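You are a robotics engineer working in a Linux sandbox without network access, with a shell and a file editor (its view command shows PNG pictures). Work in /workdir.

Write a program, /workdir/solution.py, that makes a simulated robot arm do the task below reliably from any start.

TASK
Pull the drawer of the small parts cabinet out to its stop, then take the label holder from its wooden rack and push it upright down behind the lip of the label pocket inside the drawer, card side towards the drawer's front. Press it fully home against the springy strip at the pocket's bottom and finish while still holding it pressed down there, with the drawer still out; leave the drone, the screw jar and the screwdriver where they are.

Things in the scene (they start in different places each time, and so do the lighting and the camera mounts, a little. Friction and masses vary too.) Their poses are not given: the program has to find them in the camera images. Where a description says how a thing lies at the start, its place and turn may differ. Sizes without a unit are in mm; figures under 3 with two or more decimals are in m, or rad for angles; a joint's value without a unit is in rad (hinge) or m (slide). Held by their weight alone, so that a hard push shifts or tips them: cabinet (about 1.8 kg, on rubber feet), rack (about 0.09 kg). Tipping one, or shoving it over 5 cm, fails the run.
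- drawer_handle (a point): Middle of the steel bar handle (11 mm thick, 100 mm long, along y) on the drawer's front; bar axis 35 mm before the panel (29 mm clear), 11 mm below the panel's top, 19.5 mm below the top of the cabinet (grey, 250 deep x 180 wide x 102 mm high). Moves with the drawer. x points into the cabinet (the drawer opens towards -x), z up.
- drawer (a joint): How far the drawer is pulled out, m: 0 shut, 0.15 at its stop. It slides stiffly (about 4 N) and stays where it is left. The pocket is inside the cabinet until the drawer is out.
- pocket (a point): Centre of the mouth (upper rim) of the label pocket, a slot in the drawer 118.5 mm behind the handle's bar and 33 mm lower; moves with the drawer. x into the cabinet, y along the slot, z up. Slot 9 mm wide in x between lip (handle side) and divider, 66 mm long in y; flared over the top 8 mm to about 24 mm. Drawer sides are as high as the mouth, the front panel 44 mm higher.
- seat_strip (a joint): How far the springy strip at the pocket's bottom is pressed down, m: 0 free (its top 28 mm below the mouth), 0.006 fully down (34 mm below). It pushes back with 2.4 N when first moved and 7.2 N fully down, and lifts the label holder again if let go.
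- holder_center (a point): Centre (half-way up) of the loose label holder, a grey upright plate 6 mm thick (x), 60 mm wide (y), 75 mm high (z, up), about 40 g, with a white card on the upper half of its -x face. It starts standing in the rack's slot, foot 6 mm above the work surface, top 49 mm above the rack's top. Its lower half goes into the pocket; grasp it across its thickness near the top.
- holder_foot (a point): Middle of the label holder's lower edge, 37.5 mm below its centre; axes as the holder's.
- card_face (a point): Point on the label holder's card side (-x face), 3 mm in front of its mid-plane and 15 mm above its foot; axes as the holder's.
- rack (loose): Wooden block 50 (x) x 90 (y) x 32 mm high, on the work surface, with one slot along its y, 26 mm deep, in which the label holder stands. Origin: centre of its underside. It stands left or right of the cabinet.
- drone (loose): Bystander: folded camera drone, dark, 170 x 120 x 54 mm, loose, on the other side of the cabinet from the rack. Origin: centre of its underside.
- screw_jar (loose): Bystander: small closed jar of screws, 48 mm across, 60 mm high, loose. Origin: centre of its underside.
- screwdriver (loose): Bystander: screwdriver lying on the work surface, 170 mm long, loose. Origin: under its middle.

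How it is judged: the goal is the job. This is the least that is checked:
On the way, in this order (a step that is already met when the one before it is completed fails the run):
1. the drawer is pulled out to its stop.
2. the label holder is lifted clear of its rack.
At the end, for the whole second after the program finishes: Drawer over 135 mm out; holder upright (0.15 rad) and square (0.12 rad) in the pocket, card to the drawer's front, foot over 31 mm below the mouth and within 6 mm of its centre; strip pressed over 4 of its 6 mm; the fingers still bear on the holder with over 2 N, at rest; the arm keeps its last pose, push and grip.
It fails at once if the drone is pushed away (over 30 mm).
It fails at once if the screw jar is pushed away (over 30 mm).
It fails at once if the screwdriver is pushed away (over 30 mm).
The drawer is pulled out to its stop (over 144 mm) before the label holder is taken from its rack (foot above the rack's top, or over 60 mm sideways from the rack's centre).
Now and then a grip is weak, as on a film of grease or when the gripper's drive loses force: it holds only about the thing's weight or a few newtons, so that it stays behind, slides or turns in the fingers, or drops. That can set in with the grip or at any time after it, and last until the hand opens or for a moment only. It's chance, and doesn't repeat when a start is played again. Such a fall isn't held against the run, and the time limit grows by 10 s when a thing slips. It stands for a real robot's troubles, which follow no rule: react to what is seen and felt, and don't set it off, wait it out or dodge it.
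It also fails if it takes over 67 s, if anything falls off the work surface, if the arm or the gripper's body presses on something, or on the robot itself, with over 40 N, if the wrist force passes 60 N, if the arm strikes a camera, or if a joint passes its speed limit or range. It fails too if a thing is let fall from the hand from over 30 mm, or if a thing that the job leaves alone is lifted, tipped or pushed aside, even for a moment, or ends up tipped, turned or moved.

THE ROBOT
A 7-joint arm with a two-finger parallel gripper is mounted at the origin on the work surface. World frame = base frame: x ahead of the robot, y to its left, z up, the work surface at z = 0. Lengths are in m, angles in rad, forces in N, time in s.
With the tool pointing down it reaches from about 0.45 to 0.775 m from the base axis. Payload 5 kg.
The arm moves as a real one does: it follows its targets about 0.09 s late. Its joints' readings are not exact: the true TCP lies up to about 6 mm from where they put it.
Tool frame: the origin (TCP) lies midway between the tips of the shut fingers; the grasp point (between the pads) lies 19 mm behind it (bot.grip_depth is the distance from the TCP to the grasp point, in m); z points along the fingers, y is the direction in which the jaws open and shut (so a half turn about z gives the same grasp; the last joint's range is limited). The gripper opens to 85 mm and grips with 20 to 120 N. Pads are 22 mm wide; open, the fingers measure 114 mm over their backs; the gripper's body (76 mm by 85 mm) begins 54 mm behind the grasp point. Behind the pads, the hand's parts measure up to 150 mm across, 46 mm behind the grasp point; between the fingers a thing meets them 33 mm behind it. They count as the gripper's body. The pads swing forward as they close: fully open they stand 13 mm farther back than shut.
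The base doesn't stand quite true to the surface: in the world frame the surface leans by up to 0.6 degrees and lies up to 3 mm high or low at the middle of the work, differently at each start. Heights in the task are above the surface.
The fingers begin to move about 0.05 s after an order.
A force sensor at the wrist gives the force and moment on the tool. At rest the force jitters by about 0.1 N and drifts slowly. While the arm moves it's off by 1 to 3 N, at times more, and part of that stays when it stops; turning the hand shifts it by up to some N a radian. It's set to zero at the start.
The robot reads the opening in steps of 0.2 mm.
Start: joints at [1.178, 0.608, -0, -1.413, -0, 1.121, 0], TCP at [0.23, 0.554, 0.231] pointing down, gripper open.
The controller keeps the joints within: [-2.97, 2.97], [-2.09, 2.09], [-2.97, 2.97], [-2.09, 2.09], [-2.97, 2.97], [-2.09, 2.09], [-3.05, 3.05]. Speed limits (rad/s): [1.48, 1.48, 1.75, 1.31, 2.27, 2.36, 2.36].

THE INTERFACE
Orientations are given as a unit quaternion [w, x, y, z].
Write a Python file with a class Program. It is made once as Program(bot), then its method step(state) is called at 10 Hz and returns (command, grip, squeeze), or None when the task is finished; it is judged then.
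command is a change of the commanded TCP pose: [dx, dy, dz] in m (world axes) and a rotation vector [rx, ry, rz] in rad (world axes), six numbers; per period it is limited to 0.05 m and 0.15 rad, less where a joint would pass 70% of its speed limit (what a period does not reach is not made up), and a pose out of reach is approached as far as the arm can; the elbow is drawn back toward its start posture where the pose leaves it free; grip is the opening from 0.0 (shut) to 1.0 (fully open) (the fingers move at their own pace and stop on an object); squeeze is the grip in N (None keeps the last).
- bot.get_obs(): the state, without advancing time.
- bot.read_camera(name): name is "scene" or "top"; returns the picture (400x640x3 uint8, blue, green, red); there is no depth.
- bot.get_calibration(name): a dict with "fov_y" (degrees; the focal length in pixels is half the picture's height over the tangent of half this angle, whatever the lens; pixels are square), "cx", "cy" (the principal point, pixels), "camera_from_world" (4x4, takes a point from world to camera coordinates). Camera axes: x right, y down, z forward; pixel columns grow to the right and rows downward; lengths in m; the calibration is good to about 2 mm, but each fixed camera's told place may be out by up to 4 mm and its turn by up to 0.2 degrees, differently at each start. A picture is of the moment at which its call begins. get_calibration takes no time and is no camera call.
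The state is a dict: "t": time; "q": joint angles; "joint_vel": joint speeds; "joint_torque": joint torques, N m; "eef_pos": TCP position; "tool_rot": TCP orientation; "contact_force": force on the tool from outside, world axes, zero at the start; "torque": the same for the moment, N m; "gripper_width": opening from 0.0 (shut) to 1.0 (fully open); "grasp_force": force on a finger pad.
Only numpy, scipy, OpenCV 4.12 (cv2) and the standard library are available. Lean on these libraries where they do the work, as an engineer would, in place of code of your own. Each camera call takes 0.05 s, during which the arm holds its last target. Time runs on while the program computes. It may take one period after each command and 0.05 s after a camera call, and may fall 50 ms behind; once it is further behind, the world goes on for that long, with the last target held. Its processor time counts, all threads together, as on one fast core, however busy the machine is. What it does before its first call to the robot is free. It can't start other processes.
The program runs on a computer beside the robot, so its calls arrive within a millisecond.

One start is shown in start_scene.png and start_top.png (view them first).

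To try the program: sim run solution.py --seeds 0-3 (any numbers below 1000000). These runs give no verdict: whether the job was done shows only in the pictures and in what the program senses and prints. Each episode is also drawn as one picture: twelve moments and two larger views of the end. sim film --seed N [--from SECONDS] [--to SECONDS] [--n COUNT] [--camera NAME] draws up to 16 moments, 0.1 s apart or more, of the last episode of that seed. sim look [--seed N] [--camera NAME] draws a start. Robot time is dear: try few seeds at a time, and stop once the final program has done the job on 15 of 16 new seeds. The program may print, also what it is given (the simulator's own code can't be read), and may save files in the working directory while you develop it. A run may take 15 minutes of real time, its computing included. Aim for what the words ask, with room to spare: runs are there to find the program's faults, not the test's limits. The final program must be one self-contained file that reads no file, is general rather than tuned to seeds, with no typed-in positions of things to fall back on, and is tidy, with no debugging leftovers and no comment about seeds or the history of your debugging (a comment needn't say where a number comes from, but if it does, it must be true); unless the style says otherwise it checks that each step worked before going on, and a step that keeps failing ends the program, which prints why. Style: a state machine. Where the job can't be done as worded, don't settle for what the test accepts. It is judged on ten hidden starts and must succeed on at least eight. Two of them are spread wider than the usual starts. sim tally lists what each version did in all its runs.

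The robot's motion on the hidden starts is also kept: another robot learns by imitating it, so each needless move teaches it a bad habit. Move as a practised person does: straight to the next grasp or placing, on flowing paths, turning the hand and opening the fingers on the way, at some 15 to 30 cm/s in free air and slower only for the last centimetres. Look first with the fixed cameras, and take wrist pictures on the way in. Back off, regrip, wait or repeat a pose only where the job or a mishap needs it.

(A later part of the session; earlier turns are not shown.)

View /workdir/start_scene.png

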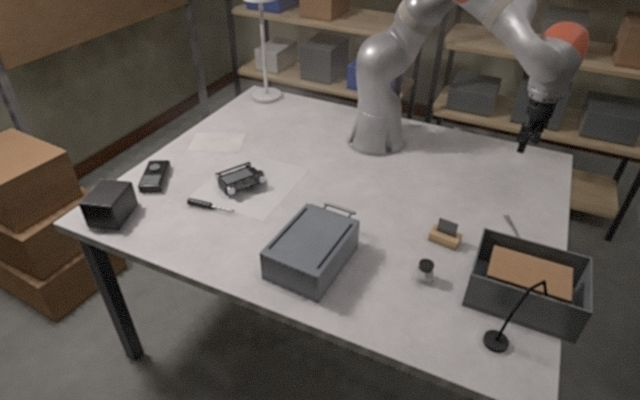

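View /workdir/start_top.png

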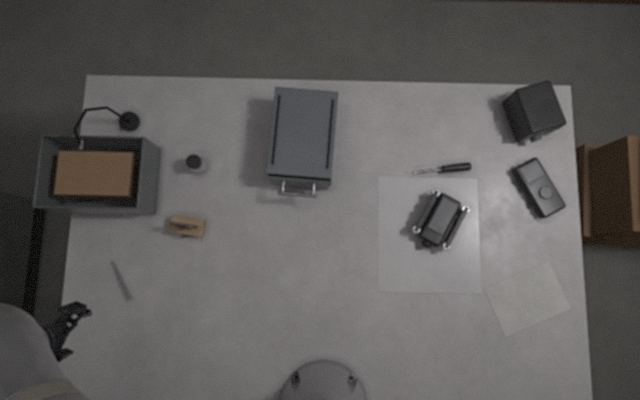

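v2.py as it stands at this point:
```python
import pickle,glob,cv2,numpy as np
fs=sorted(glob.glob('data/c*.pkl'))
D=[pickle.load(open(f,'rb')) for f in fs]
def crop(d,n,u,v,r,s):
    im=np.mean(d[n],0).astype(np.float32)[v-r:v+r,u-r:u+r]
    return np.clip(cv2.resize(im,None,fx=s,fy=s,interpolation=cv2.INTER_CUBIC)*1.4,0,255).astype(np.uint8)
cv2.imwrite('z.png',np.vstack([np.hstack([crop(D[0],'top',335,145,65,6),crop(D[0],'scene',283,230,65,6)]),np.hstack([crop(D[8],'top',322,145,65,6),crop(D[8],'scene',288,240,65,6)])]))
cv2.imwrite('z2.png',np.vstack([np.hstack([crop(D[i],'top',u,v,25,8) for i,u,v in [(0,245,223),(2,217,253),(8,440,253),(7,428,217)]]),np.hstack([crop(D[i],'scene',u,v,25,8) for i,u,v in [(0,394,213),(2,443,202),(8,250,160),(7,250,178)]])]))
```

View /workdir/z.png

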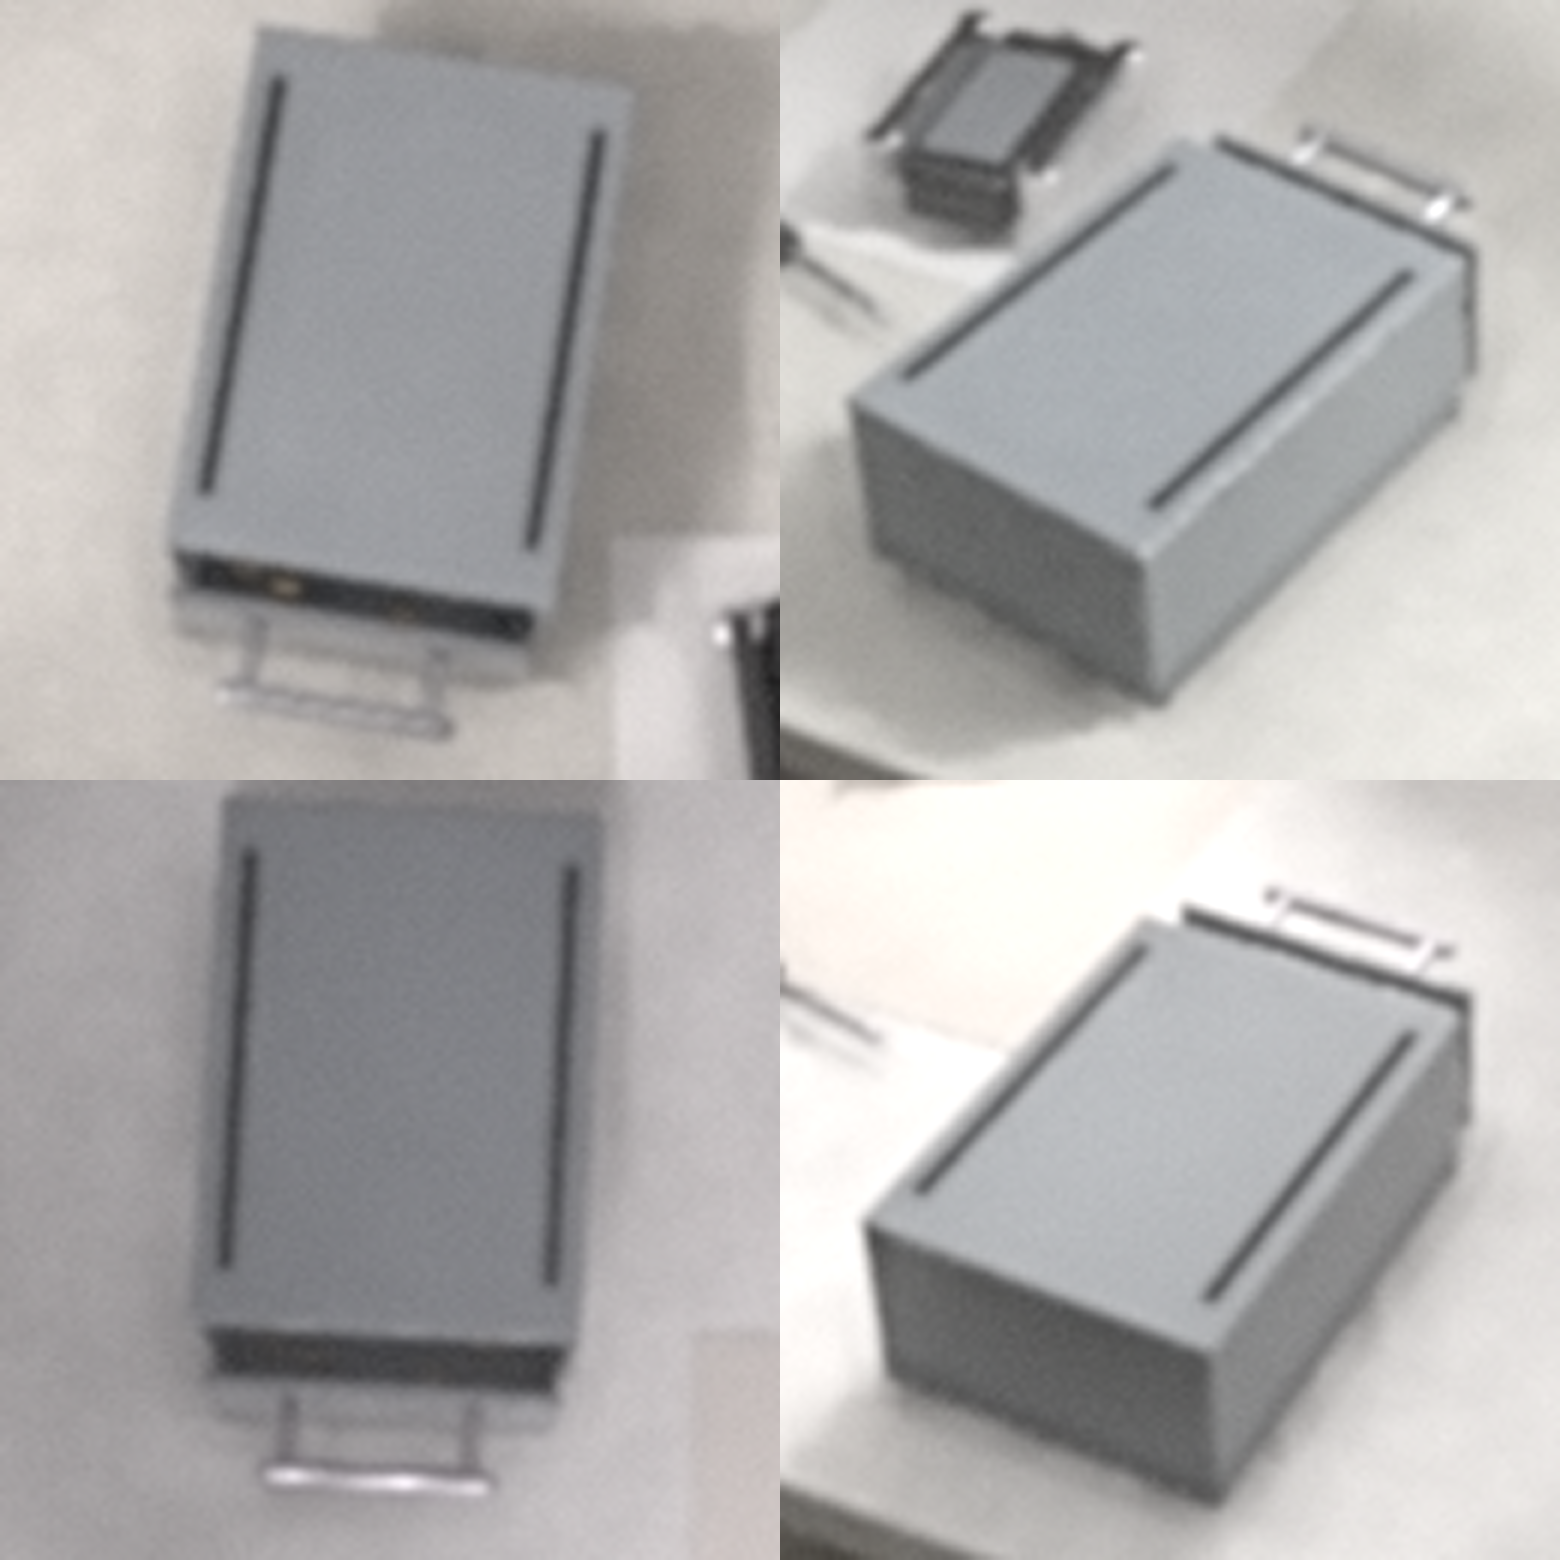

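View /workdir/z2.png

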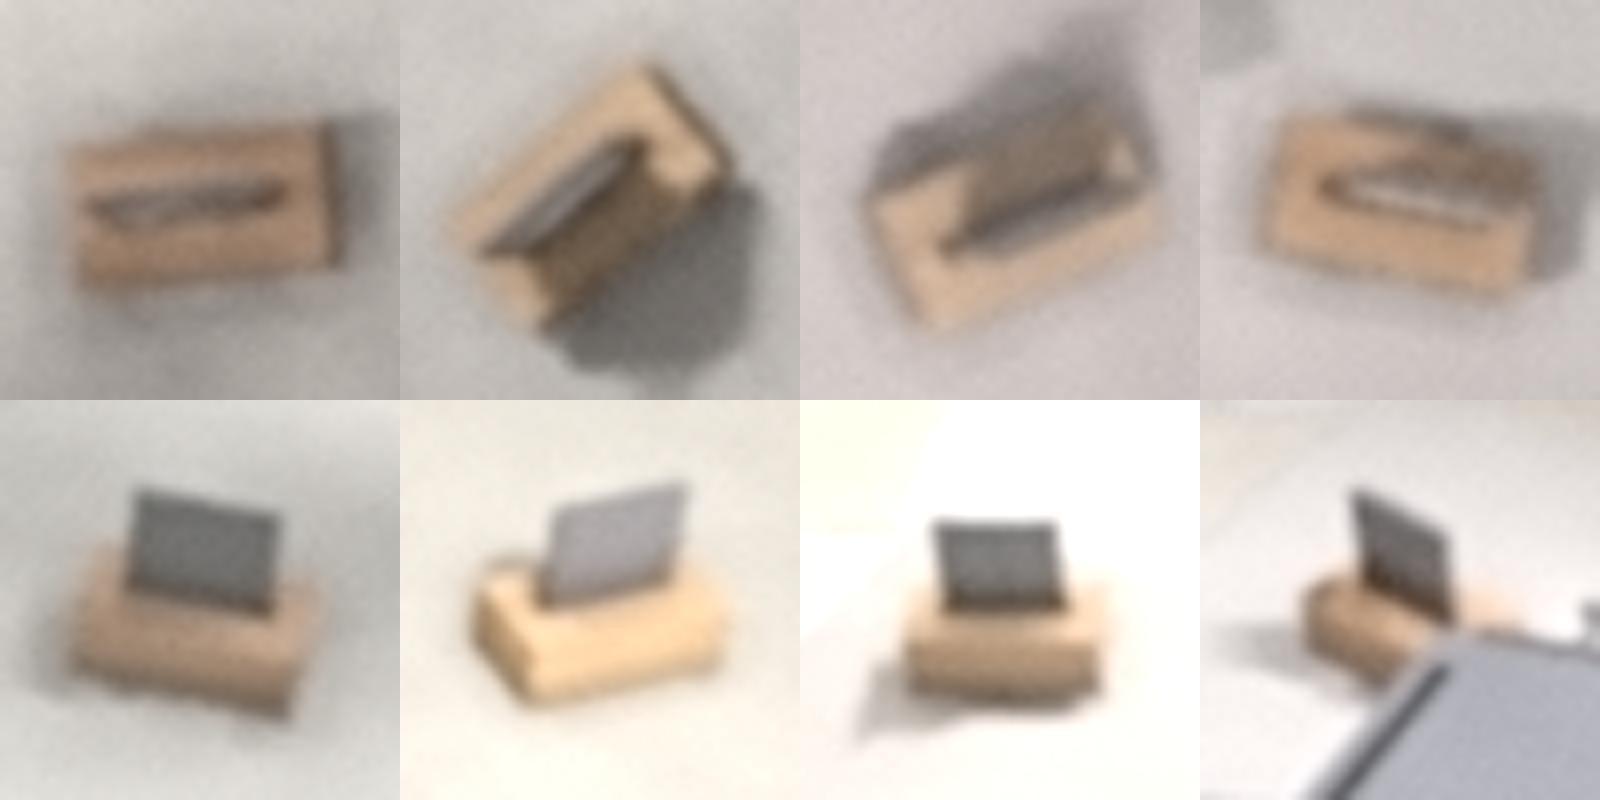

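```bash
cd /workdir; cat > dist.py <<'E'
import pickle,glob,cv2,numpy as np
from scipy.ndimage import gaussian_filter
fs=sorted(glob.glob('data/c*.pkl'))
D=[pickle.load(open(f,'rb')) for f in fs]
def edge(g,us,v0,r=8):
    out=[]
    for u,v in zip(us,v0):
        v=int(v);p=np.abs(np.gradient(g[v-r:v+r+1,u]));k=np.argmax(p[1:-1])+1
        out.append(v-r+k+0.5*(p[k-1]-p[k+1])/(p[k-1]-2*p[k]+p[k+1]))
    return np.array(out)
for i in (2,4,9,13):
    g=gaussian_filter(np.mean(D[i]['top'],(0,3)),0.8)
    us=np.arange(110,490,4); e=edge(g,us,us*0+72,14)
    p=np.polyfit(us-320,e,2);print(i,p,np.std(e-np.polyval(p,us-320)), 'sag',p[0]*250**2)
g=gaussian_filter(np.mean(D[9]['scene'],(0,3)),0.8)
us=np.arange(80,540,4);e=edge(g,us,238+(us-60)*(398-238)/(565-60),8);p=np.polyfit(us-320,e,2);print(p,np.std(e-np.polyval(p,us-320)),p[0]*250**2)
E
python3 dist.py
```

```text
2 [-1.60668295e-06  1.80340332e-02  6.78482879e+01] 0.08172552462132752 sag -0.10041768440833108
4 [ 2.60916810e-06 -3.82176439e-03  7.22008427e+01] 0.047518467697477085 sag 0.16307300614357487
9 [-6.31871273e-07  1.95723497e-02  7.44136123e+01] 0.08888881593840472 sag -0.03949195455234656
13 [-1.62180232e-06 -1.06062825e-02  7.20607806e+01] 0.058730574296004846 sag -0.10136264529244005
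[9.97747654e-05 3.38488502e-01 3.25457154e+02] 17.256976783227007 6.235922840396275
```

```bash
cd /workdir; cat >> dist.py <<'E'
for i in (9,2,13,14):
    g=gaussian_filter(np.mean(D[i]['scene'],(0,3)),0.8)
    us=np.arange(100,480,4); e=[]
    for u in us:
        col=g[:,u]; v=int(238+(u-60)*.33); lo=v-25; p=-np.gradient(col)[lo:min(v+25,398)]
        ks=[k for k in range(1,len(p)-1) if p[k]>p[k-1] and p[k]>=p[k+1] and p[k]>.7*p.max()];k=ks[-1] if ks else 1
        e.append(lo+k+0.5*(p[k-1]-p[k+1])/(p[k-1]-2*p[k]+p[k+1]))
    e=np.array(e); m=np.ones(len(e),bool)
    for _ in range(8):
        p=np.polyfit(us[m]-320,e[m],2); r=e-np.polyval(p,us-320); m=abs(r)<max(.3,2*np.median(abs(r)))
    print(i,p[0]*250**2,r[m].std(),m.mean())
E
python3 dist.py | tail -4
cat > rect.py <<'E'
import pickle,glob,cv2,numpy as np
fs=sorted(glob.glob('data/c*.pkl'))
D=[pickle.load(open(f,'rb')) for f in fs]
def proj(c,P):
    T=c['camera_from_world'];p=P@T[:3,:3].T+T[:3,3];f=200/np.tan(np.radians(c['fov_y'])/2)
    return np.stack([f*p[...,0]/p[...,2]+c['cx'],f*p[...,1]/p[...,2]+c['cy']],-1)
def rect(d,n,z,x0,x1,y0,y1,s):
    X,Y=np.meshgrid(np.arange(x1,x0,-s),np.arange(y1,y0,-s),indexing='ij')
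    uv=proj(d[n+'_cal'],np.stack([X,Y,X*0+z],-1)).astype(np.float32)
    return cv2.remap(np.mean(d[n],0).astype(np.uint8),uv[...,0],uv[...,1],cv2.INTER_CUBIC)
if __name__=='__main__':
  cv2.imwrite('z.png',np.vstack([np.hstack([rect(D[i],n,.102,.5,.95,-.2,.2,.001) for i in (2,8,9,13)]) for n in ('top','scene')]))
E
python3 rect.py
```

View /workdir/z.png

```text
9 0.15359990936133727 0.0637025246431726 1.0
2 -0.06318742163916477 0.10178465155319193 0.9894736842105263
13 -0.1263848800908626 0.04670690771969541 0.968421052631579
14 -0.15856945409438997 0.08802242358216247 0.968421052631579
```

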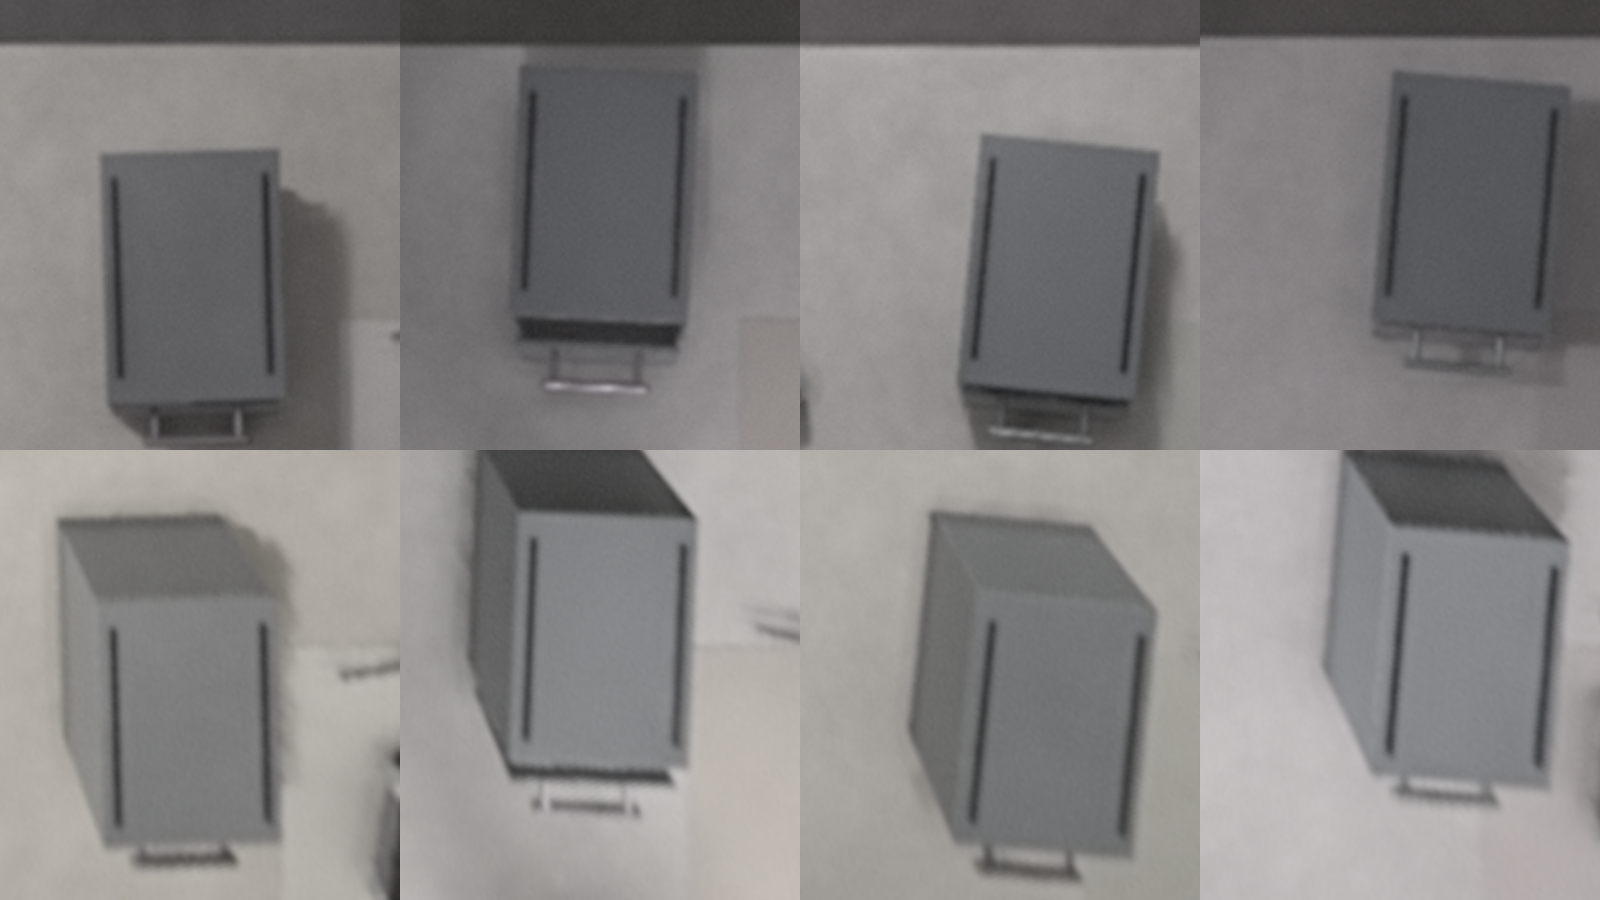

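```bash
cd /workdir; cat > per.py <<'E'
import cv2, numpy as np
from scipy.optimize import least_squares
from scipy.special import ndtr
from scipy.ndimage import gaussian_filter1d
cv2.setNumThreads(1)
CABINET=np.array([.25,.18,.102]); STRIPE=(.2,.006,.075); BAR_Z=.0825
RACK=np.array([.05,.09,.032]); HOLDER=np.array([.006,.06,.075]); HOLDER_REST=.006
def rot_z(a):
    c,s=np.cos(a),np.sin(a); return np.array([[c,-s,0],[s,c,0],[0,0,1.]])
class Camera:
    def __init__(s,c):
        T=np.asarray(c['camera_from_world']); s.R=T[:3,:3]; s.centre=-s.R.T@T[:3,3]
        s.f=200/np.tan(np.radians(c['fov_y'])/2); s.c=np.array([c['cx'],c['cy']])
    def project(s,P):
        p=(P-s.centre)@s.R.T
        return s.f*p[...,:2]/p[...,2:]+s.c
    def plan(s,im,origin,yaw,xs,ys):
        X,Y=np.meshgrid(xs,ys,indexing='ij')
        uv=s.project(np.stack([X,Y,0*X],-1)@rot_z(yaw).T+origin).astype(np.float32)
        return cv2.remap(im,uv[...,0],uv[...,1],cv2.INTER_LINEAR,borderMode=cv2.BORDER_REPLICATE)
def grey(im): return cv2.cvtColor(im,cv2.COLOR_BGR2GRAY)
def band(v,half,blur): return ndtr((half-v)/blur)-ndtr((-half-v)/blur)
def lid_pattern(x,y,blur):
    return (-band(x,STRIPE[0]/2,blur)*band(abs(y)-STRIPE[2],STRIPE[1]/2,blur)).astype(np.float32)
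def find_lid(cam,im):
    step=.004
    xs,ys=np.arange(.35,1.05,step),np.arange(-.4,.4,step)
    g=cam.plan(grey(im),[0,0,CABINET[2]],0,xs,ys)
    g=np.log(g+5); g=-np.minimum(cv2.morphologyEx(g,cv2.MORPH_BLACKHAT,np.ones((5,5))),.5)
    u=np.arange(-34,35)*step; X,Y=np.meshgrid(u,u,indexing='ij')
    best=(-1,)
    for yaw in np.radians(np.arange(-40,41,2.5)):
        c,s=np.cos(yaw),np.sin(yaw)
        m=cv2.matchTemplate(g,lid_pattern(c*X+s*Y,c*Y-s*X,.003),cv2.TM_CCOEFF_NORMED)
        _,v,_,(j,i)=cv2.minMaxLoc(m)
        if v>best[0]: best=(v,np.array([xs[i+34],ys[j+34],CABINET[2]]),yaw)
    return best
def refine_lid(cam,im,pos,yaw):
    step=.0015
    xs,ys=np.arange(-77,78)*step,np.arange(-56,57)*step
    pat=lid_pattern(xs[:,None],ys[None],.0025)
    m=16
    view=cam.plan(grey(im),pos,yaw,np.arange(-77-m,78+m)*step,np.arange(-56-m,57+m)*step)
    _,_,_,(j,i)=cv2.minMaxLoc(cv2.matchTemplate(view,pat,cv2.TM_CCOEFF_NORMED))
    W=np.float32([[1,0,j],[0,1,i]])
    sc,W=cv2.findTransformECC(pat,view,W,cv2.MOTION_EUCLIDEAN,(3,30,1e-5),None,1)
    j,i=W@[56,77,1]-[56+m,77+m]
    return sc,pos+rot_z(yaw)@[i*step,j*step,0],yaw+np.arctan2(W[0,1],W[0,0])
E
cat > t1.py <<'E'
from per import *
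from rect import D
import time
rows=[];rows2=[]
for k,d in enumerate(D):
    cams={n:Camera(d[n+'_cal']) for n in ('top','scene')}; ims={n:d[n][0].astype(np.float32) for n in cams}
    t=time.process_time();v,p,y=find_lid(cams['top'],ims['top']);t1=time.process_time()
    r={n:refine_lid(cams[n],ims[n],p,y) for n in cams}
    print(k,round(v,2),[round(r[n][0],2) for n in r],r['top'][1].round(4),np.degrees([r[n][2] for n in r]).round(2),((r['scene'][1]-r['top'][1])*1e3).round(1),round(t1-t,3),round(time.process_time()-t1,3))
    rows.append(np.vstack([cams[n].plan(ims[n],r[n][1]-[0,0,.0195],r[n][2],-np.arange(.11,.23,.001),-np.arange(-.1,.1,.001)) for n in cams]))
cv2.imwrite('z.png',cv2.resize(np.vstack([np.hstack(rows[i:i+4]) for i in range(0,16,4)])*1.3,None,fx=1.7,fy=1.7))
E
python3 t1.py
```

View /workdir/z.png

```text
0 0.88 [0.97, 0.91] [ 0.7389 -0.0444  0.102 ] [-10.05  -9.87] [-16.7  -4.8   0. ] 0.032 0.027
1 0.85 [0.8, 0.78] [0.7027 0.1223 0.102 ] [9.24 9.5 ] [ 4.4 -7.5  0. ] 0.024 0.024
2 0.93 [0.96, 0.96] [0.6732 0.0076 0.102 ] [1.7  1.51] [1.2 2.  0. ] 0.024 0.013
3 0.84 [0.96, 0.93] [ 0.7256 -0.0801  0.102 ] [-8.59 -8.35] [-4.3  7.4  0. ] 0.023 0.028
4 0.95 [0.97, 0.97] [ 0.7083 -0.019   0.102 ] [-4.61 -4.13] [-1.2 -5.7  0. ] 0.023 0.015
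5 0.81 [0.96, 0.82] [0.7864 0.0448 0.102 ] [-8.81 -8.2 ] [-7.9 -7.3  0. ] 0.024 0.043
6 0.9 [0.97, 0.84] [0.6596 0.0031 0.102 ] [5.85 5.96] [1.7 2.4 0. ] 0.026 0.022
7 0.89 [0.97, 0.96] [ 0.7163 -0.1208  0.102 ] [5.66 5.93] [-3.7  3.7  0. ] 0.024 0.014
8 0.94 [0.94, 0.96] [ 0.7571 -0.0033  0.102 ] [-2.55 -2.28] [ 2.2 -1.1  0. ] 0.024 0.015
9 0.87 [0.94, 0.95] [ 0.6824 -0.0578  0.102 ] [-5.62 -5.8 ] [-11.2   1.1   0. ] 0.025 0.022
10 0.93 [0.98, 0.75] [ 0.7257 -0.0846  0.102 ] [-9.64 -9.91] [ 4.8 -3.   0. ] 0.026 0.032
11 0.89 [0.98, 0.96] [0.6635 0.1023 0.102 ] [-6.69 -6.97] [ 1.4 -1.8  0. ] 0.025 0.014
12 0.87 [0.84, 0.8] [ 0.6965 -0.0865  0.102 ] [-7.32 -7.21] [0.7 5.1 0. ] 0.024 0.024
13 0.94 [0.96, 0.96] [ 0.7483 -0.071   0.102 ] [-4.92 -4.85] [-8.5 -0.6  0. ] 0.025 0.02
14 0.86 [0.97, 0.97] [0.6987 0.0707 0.102 ] [7.54 7.42] [ 1.6 -1.2  0. ] 0.024 0.016
15 0.85 [0.95, 0.92] [ 0.716  -0.0445  0.102 ] [-9.34 -9.37] [3.9 2.4 0. ] 0.024 0.015
[ WARN:0@1.376] global loadsave.cpp:1063 imwrite_ Unsupported depth image for selected encoder is fallbacked to CV_8U.
```

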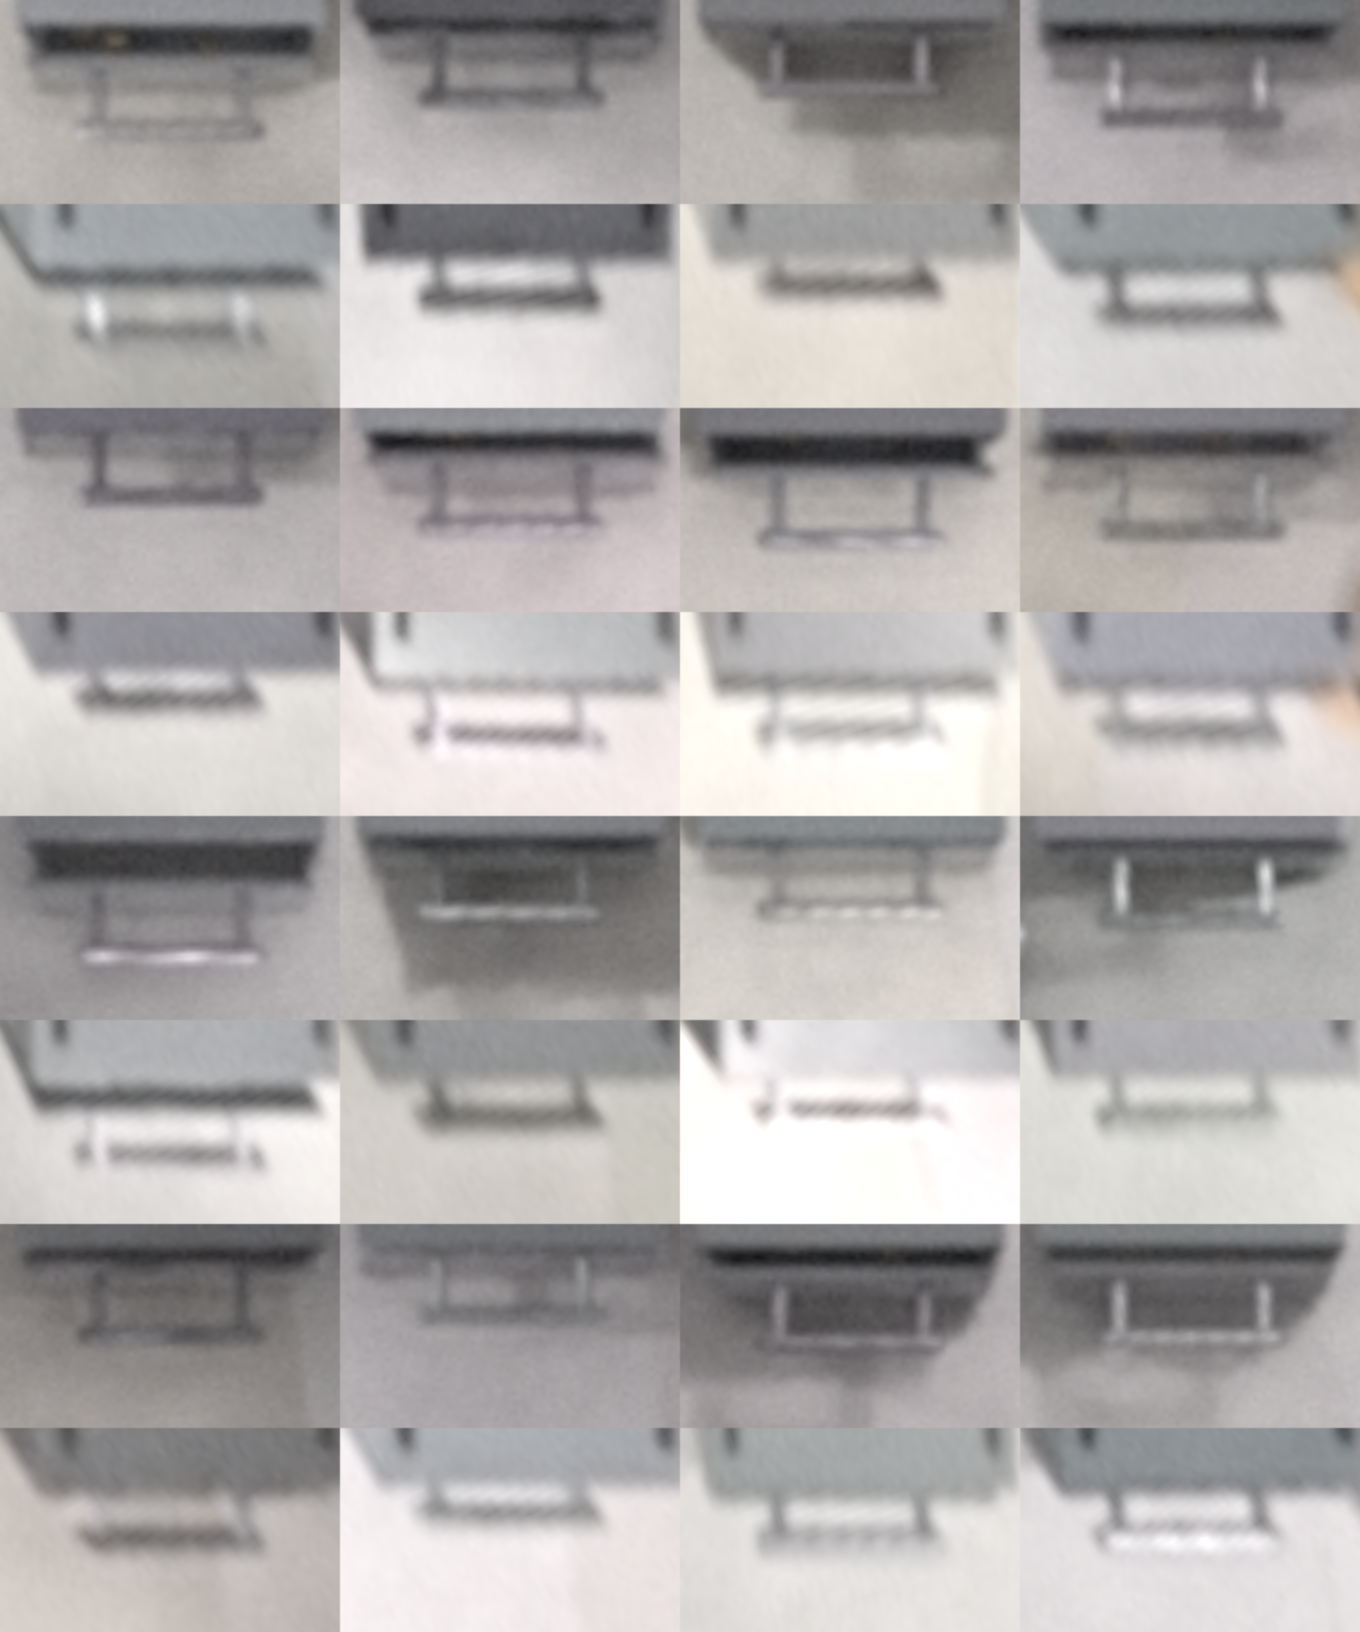

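```bash
cd /workdir; python3 - <<'E'
s=open('per.py').read()
a=s.index('def refine_lid')
s=s[:a]+'''
def pixels_round(cam,points,margin):
    uv=cam.project(points)
    lo=np.clip(np.floor(uv.min(0)-margin),0,[638,398]).astype(int); hi=np.clip(np.ceil(uv.max(0)+margin),lo+1,[639,399]).astype(int)
    return np.stack(np.meshgrid(np.arange(lo[0],hi[0]+1),np.arange(lo[1],hi[1]+1)),-1).reshape(-1,2)
def corners(size,z0=0.):
    return np.array([[x,y,z] for x in (-.5,.5) for y in (-.5,.5) for z in (0,1)])*size+[0,0,z0]
def unexplained(columns,values):
    A=np.column_stack(columns)
    return values-A@np.linalg.solve(A.T@A+1e-6*np.eye(A.shape[1]),A.T@values)
def rays(cam,uv):
    return np.column_stack([(uv-cam.c)/cam.f,np.ones(len(uv))])@cam.R
def refine_lid(cam,im,pos,yaw):
    step=.002
    g=grey(im)
    u,v=np.arange(-55,56)*step,np.arange(-41,42)*step
    m=14
    view=cam.plan(g,pos,yaw,np.arange(-55-m,56+m)*step,np.arange(-41-m,42+m)*step)
    view=-cv2.morphologyEx(view,cv2.MORPH_BLACKHAT,np.ones((1,9)))
    _,_,_,(j,i)=cv2.minMaxLoc(cv2.matchTemplate(view,lid_pattern(u[:,None],v,.0025),cv2.TM_CCOEFF_NORMED))
    pos=pos+rot_z(yaw)@[(i-m)*step,(j-m)*step,0]
    uv=pixels_round(cam,corners(CABINET*[1,1,0])@rot_z(yaw).T+pos,0)
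    d=rays(cam,uv); P=cam.centre+d*(pos[2]-cam.centre[2])/d[:,2:]
    for _ in range(2):
        L=(P-pos)@rot_z(yaw); keep=(abs(L[:,0])<.115)&(abs(L[:,1])<.083)&(abs(L[:,1])>.06)
        L=L[keep]; val=g[uv[keep,1],uv[keep,0]]
        def res(p):
            Q=(L-[p[0],p[1],0])@rot_z(p[2])
            pat=-band(Q[:,0],STRIPE[0]/2,p[4])*band(abs(Q[:,1])-p[3],STRIPE[1]/2,p[4])
            return unexplained([pat,pat*np.sign(L[:,1]),np.ones(len(L)),L[:,0],L[:,1]],val)
        r=least_squares(res,[0,0,0,STRIPE[2],.0025],x_scale=[.001,.001,.01,.001,.001],max_nfev=12,method='lm' if 0 else 'trf')
        pos=pos+rot_z(yaw)@[r.x[0],r.x[1],0]; yaw+=r.x[2]
    print('   ',(r.x*1e3).round(2),r.fun.std().round(1),end='')
    return 1-r.fun.var()/val.var(),pos,yaw
def find_opening(cams,ims,lids,yaw):
    xs=-np.arange(.14,.26,.001); ys=np.arange(-.076,.077,.002)
    tot=0;each=[]
    for n in cams:
        v=cams[n].plan(np.log(grey(ims[n])+5),lids[n]-[0,0,.0195],yaw,xs,ys)
        ridge=gaussian_filter1d(v,3.5,axis=0,order=2)
        mid=ridge[:,abs(ys)<.028].mean(1)
        out=np.maximum(abs(ridge[:,ys>.06].mean(1)),abs(ridge[:,ys<-.06].mean(1)))
        slope=gaussian_filter1d(v,3.5,axis=0,order=1)*0
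        e=gaussian_filter1d(np.maximum(abs(mid)-out,0),3)
        e[xs>-.155]=0
        each.append(-xs[np.argmax(e)]); tot=tot+e
    return -xs[np.argmax(tot)],each
def cover(uv,poly,blur):
    hull=poly[cv2.convexHull(poly.astype(np.float32),returnPoints=False)[:,0]]
    e=np.roll(hull,-1,0)-hull; n=np.column_stack([-e[:,1],e[:,0]])/np.linalg.norm(e,axis=1)[:,None]
    return ndtr((uv@n.T-(hull*n).sum(1)).min(1)/blur)
def woodness(im):
    return (im[...,2]-im[...,0])/(im.sum(-1)/3+10)
def find_rack(cam,im):
    step=.003
    xs,ys=np.arange(.2,.85,step),np.arange(-.52,.52,step)
    w=cam.plan(woodness(cv2.GaussianBlur(im,(0,0),.8)),[0,0,RACK[2]],0,xs,ys)
    w=np.clip(w-np.median(w),0,.3)
    u=np.arange(-25,26)*step; X,Y=np.meshgrid(u,u,indexing='ij'); best=(-1,)
    for yaw in np.radians(np.arange(-90,90,10)):
        c,s=np.cos(yaw),np.sin(yaw); a,b=c*X+s*Y,c*Y-s*X
        t=(band(a,.025,.003)*band(b,.045,.003)-band(a,.005,.003)*band(b,.03,.003)).astype(np.float32)
        m=cv2.matchTemplate(w,t,cv2.TM_CCOEFF)/((t-t.mean())**2).sum()
        _,v,_,(j,i)=cv2.minMaxLoc(m)
        if v>best[0]: best=(v,np.array([xs[i+25],ys[j+25],0]),yaw)
    return best
E
E''' [:-4]
open('per.py','w').write(s)
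E
cat > t1.py <<'E'
from per import *
from rect import D
import time
for k,d in enumerate(D):
    cams={n:Camera(d[n+'_cal']) for n in ('top','scene')}; ims={n:d[n][0].astype(np.float32) for n in cams}
    t=time.process_time();v,p,y=find_lid(cams['top'],ims['top']);t1=time.process_time()
    r={n:refine_lid(cams[n],ims[n],p,y) for n in cams}
    print();print(k,round(v,2),[round(float(r[n][0]),2) for n in r],r['top'][1].round(4),np.degrees([r[n][2] for n in r]).round(2),((r['scene'][1]-r['top'][1])*1e3).round(1),round(t1-t,3),round(time.process_time()-t1,3))
    o=find_opening(cams,ims,{n:r[n][1] for n in r},r['top'][2]);v,p,y=find_rack(cams['top'],ims['top'])
    print('      ',np.round(o[0],3),np.round(o[1],3),'rack',round(v,2),p.round(3),np.degrees(y),np.hypot(*p[:2]).round(3))
E
python3 t1.py
```

```text
  File "<stdin>", line 3
    s=s[:a]+'''
            ^
SyntaxError: unterminated triple-quoted string literal (detected at line 68)
bash: unexpected EOF while looking for matching `''
```

```bash
cd /workdir; sed -i '/^def refine_lid/,$d' per.py; cat >> per.py <<'EOF'
def pixels_round(cam,points,margin):
    uv=cam.project(points)
    lo=np.clip(np.floor(uv.min(0)-margin),0,[638,398]).astype(int); hi=np.clip(np.ceil(uv.max(0)+margin),lo+1,[639,399]).astype(int)
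    return np.stack(np.meshgrid(np.arange(lo[0],hi[0]+1),np.arange(lo[1],hi[1]+1)),-1).reshape(-1,2)
def corners(size,z0=0.):
    return np.array([[x,y,z] for x in (-.5,.5) for y in (-.5,.5) for z in (0,1)])*size+[0,0,z0]
def unexplained(columns,values):
    A=np.column_stack(columns)
    return values-A@np.linalg.solve(A.T@A+1e-6*np.eye(A.shape[1]),A.T@values)
def rays(cam,uv):
    return np.column_stack([(uv-cam.c)/cam.f,np.ones(len(uv))])@cam.R
def refine_lid(cam,im,pos,yaw):
    step=.002
    g=grey(im)
    u,v=np.arange(-55,56)*step,np.arange(-41,42)*step
    m=14
    view=cam.plan(g,pos,yaw,np.arange(-55-m,56+m)*step,np.arange(-41-m,42+m)*step)
    view=-cv2.morphologyEx(view,cv2.MORPH_BLACKHAT,np.ones((1,9)))
    _,_,_,(j,i)=cv2.minMaxLoc(cv2.matchTemplate(view,lid_pattern(u[:,None],v,.0025),cv2.TM_CCOEFF_NORMED))
    pos=pos+rot_z(yaw)@[(i-m)*step,(j-m)*step,0]
    uv=pixels_round(cam,corners(CABINET*[1,1,0])@rot_z(yaw).T+pos,0)
    d=rays(cam,uv); P=cam.centre+d*(pos[2]-cam.centre[2])/d[:,2:]
    for _ in range(2):
        L=(P-pos)@rot_z(yaw); keep=(abs(L[:,0])<.115)&(abs(L[:,1])<.083)&(abs(L[:,1])>.06)
        L=L[keep]; val=g[uv[keep,1],uv[keep,0]]
        def res(p):
            Q=(L-[p[0],p[1],0])@rot_z(p[2])
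            pat=-band(Q[:,0],STRIPE[0]/2,p[4])*band(abs(Q[:,1])-p[3],STRIPE[1]/2,p[4])
            return unexplained([pat,pat*np.sign(L[:,1]),np.ones(len(L)),L[:,0],L[:,1]],val)
        r=least_squares(res,[0,0,0,STRIPE[2],.0025],x_scale=[.001,.001,.01,.001,.001],max_nfev=12)
        pos=pos+rot_z(yaw)@[r.x[0],r.x[1],0]; yaw+=r.x[2]
    print('   ',(r.x*1e3).round(2),r.fun.std().round(1),end='')
    return 1-r.fun.var()/val.var(),pos,yaw
def find_opening(cams,ims,lids,yaw):
    xs=-np.arange(.14,.26,.001); ys=np.arange(-.076,.077,.002)
    tot=0;each=[]
    for n in cams:
        v=cams[n].plan(np.log(grey(ims[n])+5),lids[n]-[0,0,.0195],yaw,xs,ys)
        ridge=gaussian_filter1d(v-v.mean(),3.5,axis=0,order=2)
        mid=ridge[:,abs(ys)<.028].mean(1)
        out=np.maximum(abs(ridge[:,ys>.06].mean(1)),abs(ridge[:,ys<-.06].mean(1)))
        e=gaussian_filter1d(np.maximum(abs(mid)-out,0),3)
        e[xs>-.155]=0
        each.append(-xs[np.argmax(e)]); tot=tot+e
    return -xs[np.argmax(tot)],each
def cover(uv,poly,blur):
    hull=poly[cv2.convexHull(poly.astype(np.float32),returnPoints=False)[:,0]]
    e=np.roll(hull,-1,0)-hull; n=np.column_stack([-e[:,1],e[:,0]])/np.linalg.norm(e,axis=1)[:,None]
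    return ndtr((uv@n.T-(hull*n).sum(1)).min(1)/blur)
def woodness(im):
    return (im[...,2]-im[...,0])/(im.sum(-1)/3+10)
def find_rack(cam,im):
    step=.003
    xs,ys=np.arange(.2,.85,step),np.arange(-.52,.52,step)
    w=cam.plan(woodness(cv2.GaussianBlur(im,(0,0),.8)),[0,0,RACK[2]],0,xs,ys)
    w=np.clip(w-np.median(w),0,.3)
    u=np.arange(-25,26)*step; X,Y=np.meshgrid(u,u,indexing='ij'); best=(-1,)
    for yaw in np.radians(np.arange(-90,90,10)):
        c,s=np.cos(yaw),np.sin(yaw); a,b=c*X+s*Y,c*Y-s*X
        t=(band(a,.025,.003)*band(b,.045,.003)-band(a,.005,.003)*band(b,.03,.003)).astype(np.float32)
        m=cv2.matchTemplate(w,t,cv2.TM_CCOEFF)/((t-t.mean())**2).sum()
        _,v,_,(j,i)=cv2.minMaxLoc(m)
        if v>best[0]: best=(v,np.array([xs[i+25],ys[j+25],0]),yaw)
    return best
EOF
cat > t1.py <<'EOF'
from per import *
from rect import D
import time
for k,d in enumerate(D):
    cams={n:Camera(d[n+'_cal']) for n in ('top','scene')}; ims={n:d[n][0].astype(np.float32) for n in cams}
    t=time.process_time();v,p,y=find_lid(cams['top'],ims['top']);t1=time.process_time()
    r={n:refine_lid(cams[n],ims[n],p,y) for n in cams}
    print();print(k,round(v,2),[round(float(r[n][0]),2) for n in r],r['top'][1].round(4),np.degrees([r[n][2] for n in r]).round(2),((r['scene'][1]-r['top'][1])*1e3).round(1),round(t1-t,3),round(time.process_time()-t1,3))
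    o=find_opening(cams,ims,{n:r[n][1] for n in r},r['top'][2]);v,p,y=find_rack(cams['top'],ims['top'])
    print('      ',np.round(o[0],3),np.round(o[1],3),'rack',round(v,2),p.round(3),np.degrees(y).round(),np.hypot(*p[:2]).round(3))
EOF
OMP_NUM_THREADS=1 python3 t1.py
```

```text
    [ 0.000e+00  0.000e+00 -1.000e-02  7.538e+01  2.870e+00] 2.6    [-1.000e-02  0.000e+00  3.000e-02  7.531e+01  3.590e+00] 3.2
0 0.88 [0.98, 0.97] [ 0.7384 -0.0444  0.102 ] [-10.05  -9.89] [-17.   -4.7   0. ] 0.032 0.034
       0.183 [0.181 0.184] rack 0.26 [0.491 0.218 0.   ] 10.0 0.537
    [-0.000e+00  1.000e-02 -2.100e-01  7.503e+01  2.830e+00] 2.9    [ 2.000e-02  0.000e+00 -8.000e-02  7.489e+01  2.650e+00] 3.9
1 0.85 [0.96, 0.96] [0.7042 0.1225 0.102 ] [9.25 9.46] [ 8.  -6.8  0. ] 0.026 0.035
       0.169 [0.167 0.17 ] rack 0.27 [ 0.344 -0.247  0.   ] 10.0 0.423
    [ 1.000e-02 -0.000e+00 -6.000e-02  7.523e+01  2.900e+00] 3.0    [-2.000e-02 -0.000e+00 -1.200e-01  7.495e+01  3.210e+00] 3.1
2 0.93 [0.97, 0.98] [0.6743 0.0076 0.102 ] [1.71 1.5 ] [0.7 2.  0. ] 0.025 0.032
       0.16 [0.162 0.159] rack 0.24 [0.377 0.332 0.   ] 40.0 0.502
    [ 1.000e-02  0.000e+00 -1.000e-01  7.539e+01  2.740e+00] 2.7    [-0.    0.   -0.1  74.21  3.56] 2.9
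3 0.84 [0.97, 0.98] [ 0.7256 -0.0801  0.102 ] [-8.59 -8.35] [-4.2  7.5  0. ] 0.026 0.03
       0.176 [0.179 0.175] rack 0.28 [ 0.485 -0.241  0.   ] -10.0 0.542
    [-1.000e-02  1.000e-02  1.200e-01  7.496e+01  2.890e+00] 2.7    [-1.000e-02 -1.000e-02  1.800e-01  7.514e+01  3.390e+00] 2.9
4 0.95 [0.96, 0.98] [ 0.7081 -0.019   0.102 ] [-4.61 -4.14] [-1.  -5.7  0. ] 0.025 0.031
       0.162 [0.162 0.162] rack 0.22 [0.35  0.293 0.   ] -20.0 0.456
    [1.00e-02 0.00e+00 5.00e-02 7.50e+01 2.76e+00] 2.5    [-9.000e-02 -2.000e-02  2.300e-01  7.585e+01  3.160e+00] 5.3
5 0.81 [0.98, 0.96] [0.7853 0.045  0.102 ] [-8.81 -8.28] [-10.6  -7.    0. ] 0.026 0.033
       0.177 [0.174 0.178] rack 0.24 [0.491 0.263 0.   ] 30.0 0.557
    [1.000e-02 0.000e+00 1.400e-01 7.528e+01 2.920e+00] 2.4    [4.000e-02 0.000e+00 4.000e-02 7.507e+01 3.240e+00] 4.6
6 0.9 [0.98, 0.97] [0.6593 0.0031 0.102 ] [5.85 5.94] [4.2 2.6 0. ] 0.025 0.032
       0.182 [0.184 0.181] rack 0.25 [0.404 0.206 0.   ] -40.0 0.453
    [-0.    0.    0.08 75.16  2.89] 2.4    [2.000e-02 0.000e+00 1.100e-01 7.482e+01 3.400e+00] 3.0
7 0.89 [0.98, 0.98] [ 0.7161 -0.1208  0.102 ] [5.66 5.94] [-3.5  3.7  0. ] 0.027 0.029
       0.181 [0.183 0.18 ] rack 0.24 [ 0.506 -0.304  0.   ] -10.0 0.59
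    [1.000e-02 0.000e+00 0.000e+00 7.524e+01 2.820e+00] 2.6    [ 1.000e-02 -0.000e+00  3.000e-02  7.514e+01  3.210e+00] 3.1
8 0.94 [0.96, 0.98] [ 0.7566 -0.0033  0.102 ] [-2.55 -2.27] [ 2.1 -1.1  0. ] 0.025 0.029
       0.189 [0.192 0.188] rack 0.19 [ 0.404 -0.346  0.   ] 20.0 0.532
    [ 3.000e-02  1.000e-02 -1.000e-01  7.517e+01  2.810e+00] 2.8    [ 6.000e-02 -0.000e+00  9.000e-02  7.506e+01  3.560e+00] 2.8
9 0.87 [0.97, 0.98] [ 0.6842 -0.058   0.102 ] [-5.61 -5.82] [-12.1   1.2   0. ] 0.027 0.031
       0.168 [0.168 0.167] rack 0.28 [ 0.428 -0.409  0.   ] 20.0 0.592
    [1.000e-02 0.000e+00 4.000e-02 7.508e+01 2.710e+00] 2.5    [ 3.000e-02 -0.000e+00  5.000e-02  7.507e+01  3.430e+00] 6.2
10 0.93 [0.98, 0.96] [ 0.7255 -0.0846  0.102 ] [-9.64 -9.68] [ 2.7 -2.1  0. ] 0.025 0.032
       0.16 [0.16 0.16] rack 0.26 [0.455 0.173 0.   ] 40.0 0.487
    [-0.000e+00  0.000e+00  5.000e-02  7.512e+01  2.810e+00] 2.4    [-1.000e-02  0.000e+00 -3.000e-02  7.534e+01  3.320e+00] 3.7
11 0.89 [0.98, 0.98] [0.6635 0.1023 0.102 ] [-6.69 -6.96] [ 0.6 -1.8  0. ] 0.026 0.033
       0.163 [0.182 0.163] rack 0.23 [ 0.545 -0.256  0.   ] 20.0 0.602
    [ 2.000e-02 -0.000e+00  7.000e-02  7.496e+01  2.710e+00] 2.8    [ 1.000e-02 -0.000e+00  1.000e-02  7.459e+01  3.570e+00] 3.6
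12 0.87 [0.96, 0.95] [ 0.6969 -0.0866  0.102 ] [-7.3  -7.17] [1.2 5.1 0. ] 0.025 0.036
       0.175 [0.175 0.175] rack 0.21 [0.47  0.281 0.   ] 0.0 0.548
    [0.000e+00 0.000e+00 1.000e-02 7.525e+01 2.850e+00] 2.4    [-0.000e+00 -1.000e-02  7.000e-02  7.473e+01  3.390e+00] 3.1
13 0.94 [0.97, 0.98] [ 0.7481 -0.071   0.102 ] [-4.92 -4.86] [-7.8 -0.6  0. ] 0.025 0.027
       0.161 [0.161 0.16 ] rack 0.2 [0.536 0.362 0.   ] 30.0 0.647
    [ 0.00e+00  1.00e-02 -2.00e-02  7.53e+01  2.82e+00] 2.4    [-1.000e-02 -1.000e-02 -1.000e-02  7.508e+01  3.110e+00] 2.4
14 0.86 [0.98, 0.98] [0.6991 0.0708 0.102 ] [7.52 7.42] [ 1.3 -1.2  0. ] 0.025 0.031
       0.172 [0.178 0.172] rack 0.23 [ 0.545 -0.166  0.   ] 20.0 0.57
    [-1.000e-02  0.000e+00  5.000e-02  7.493e+01  2.830e+00] 2.3    [-4.000e-02 -0.000e+00 -5.000e-02  7.389e+01  3.380e+00] 3.1
15 0.85 [0.97, 0.98] [ 0.7164 -0.0446  0.102 ] [-9.36 -9.47] [3.8 2.5 0. ] 0.027 0.033
       0.176 [0.176 0.168] rack 0.19 [0.389 0.278 0.   ] -20.0 0.478
```

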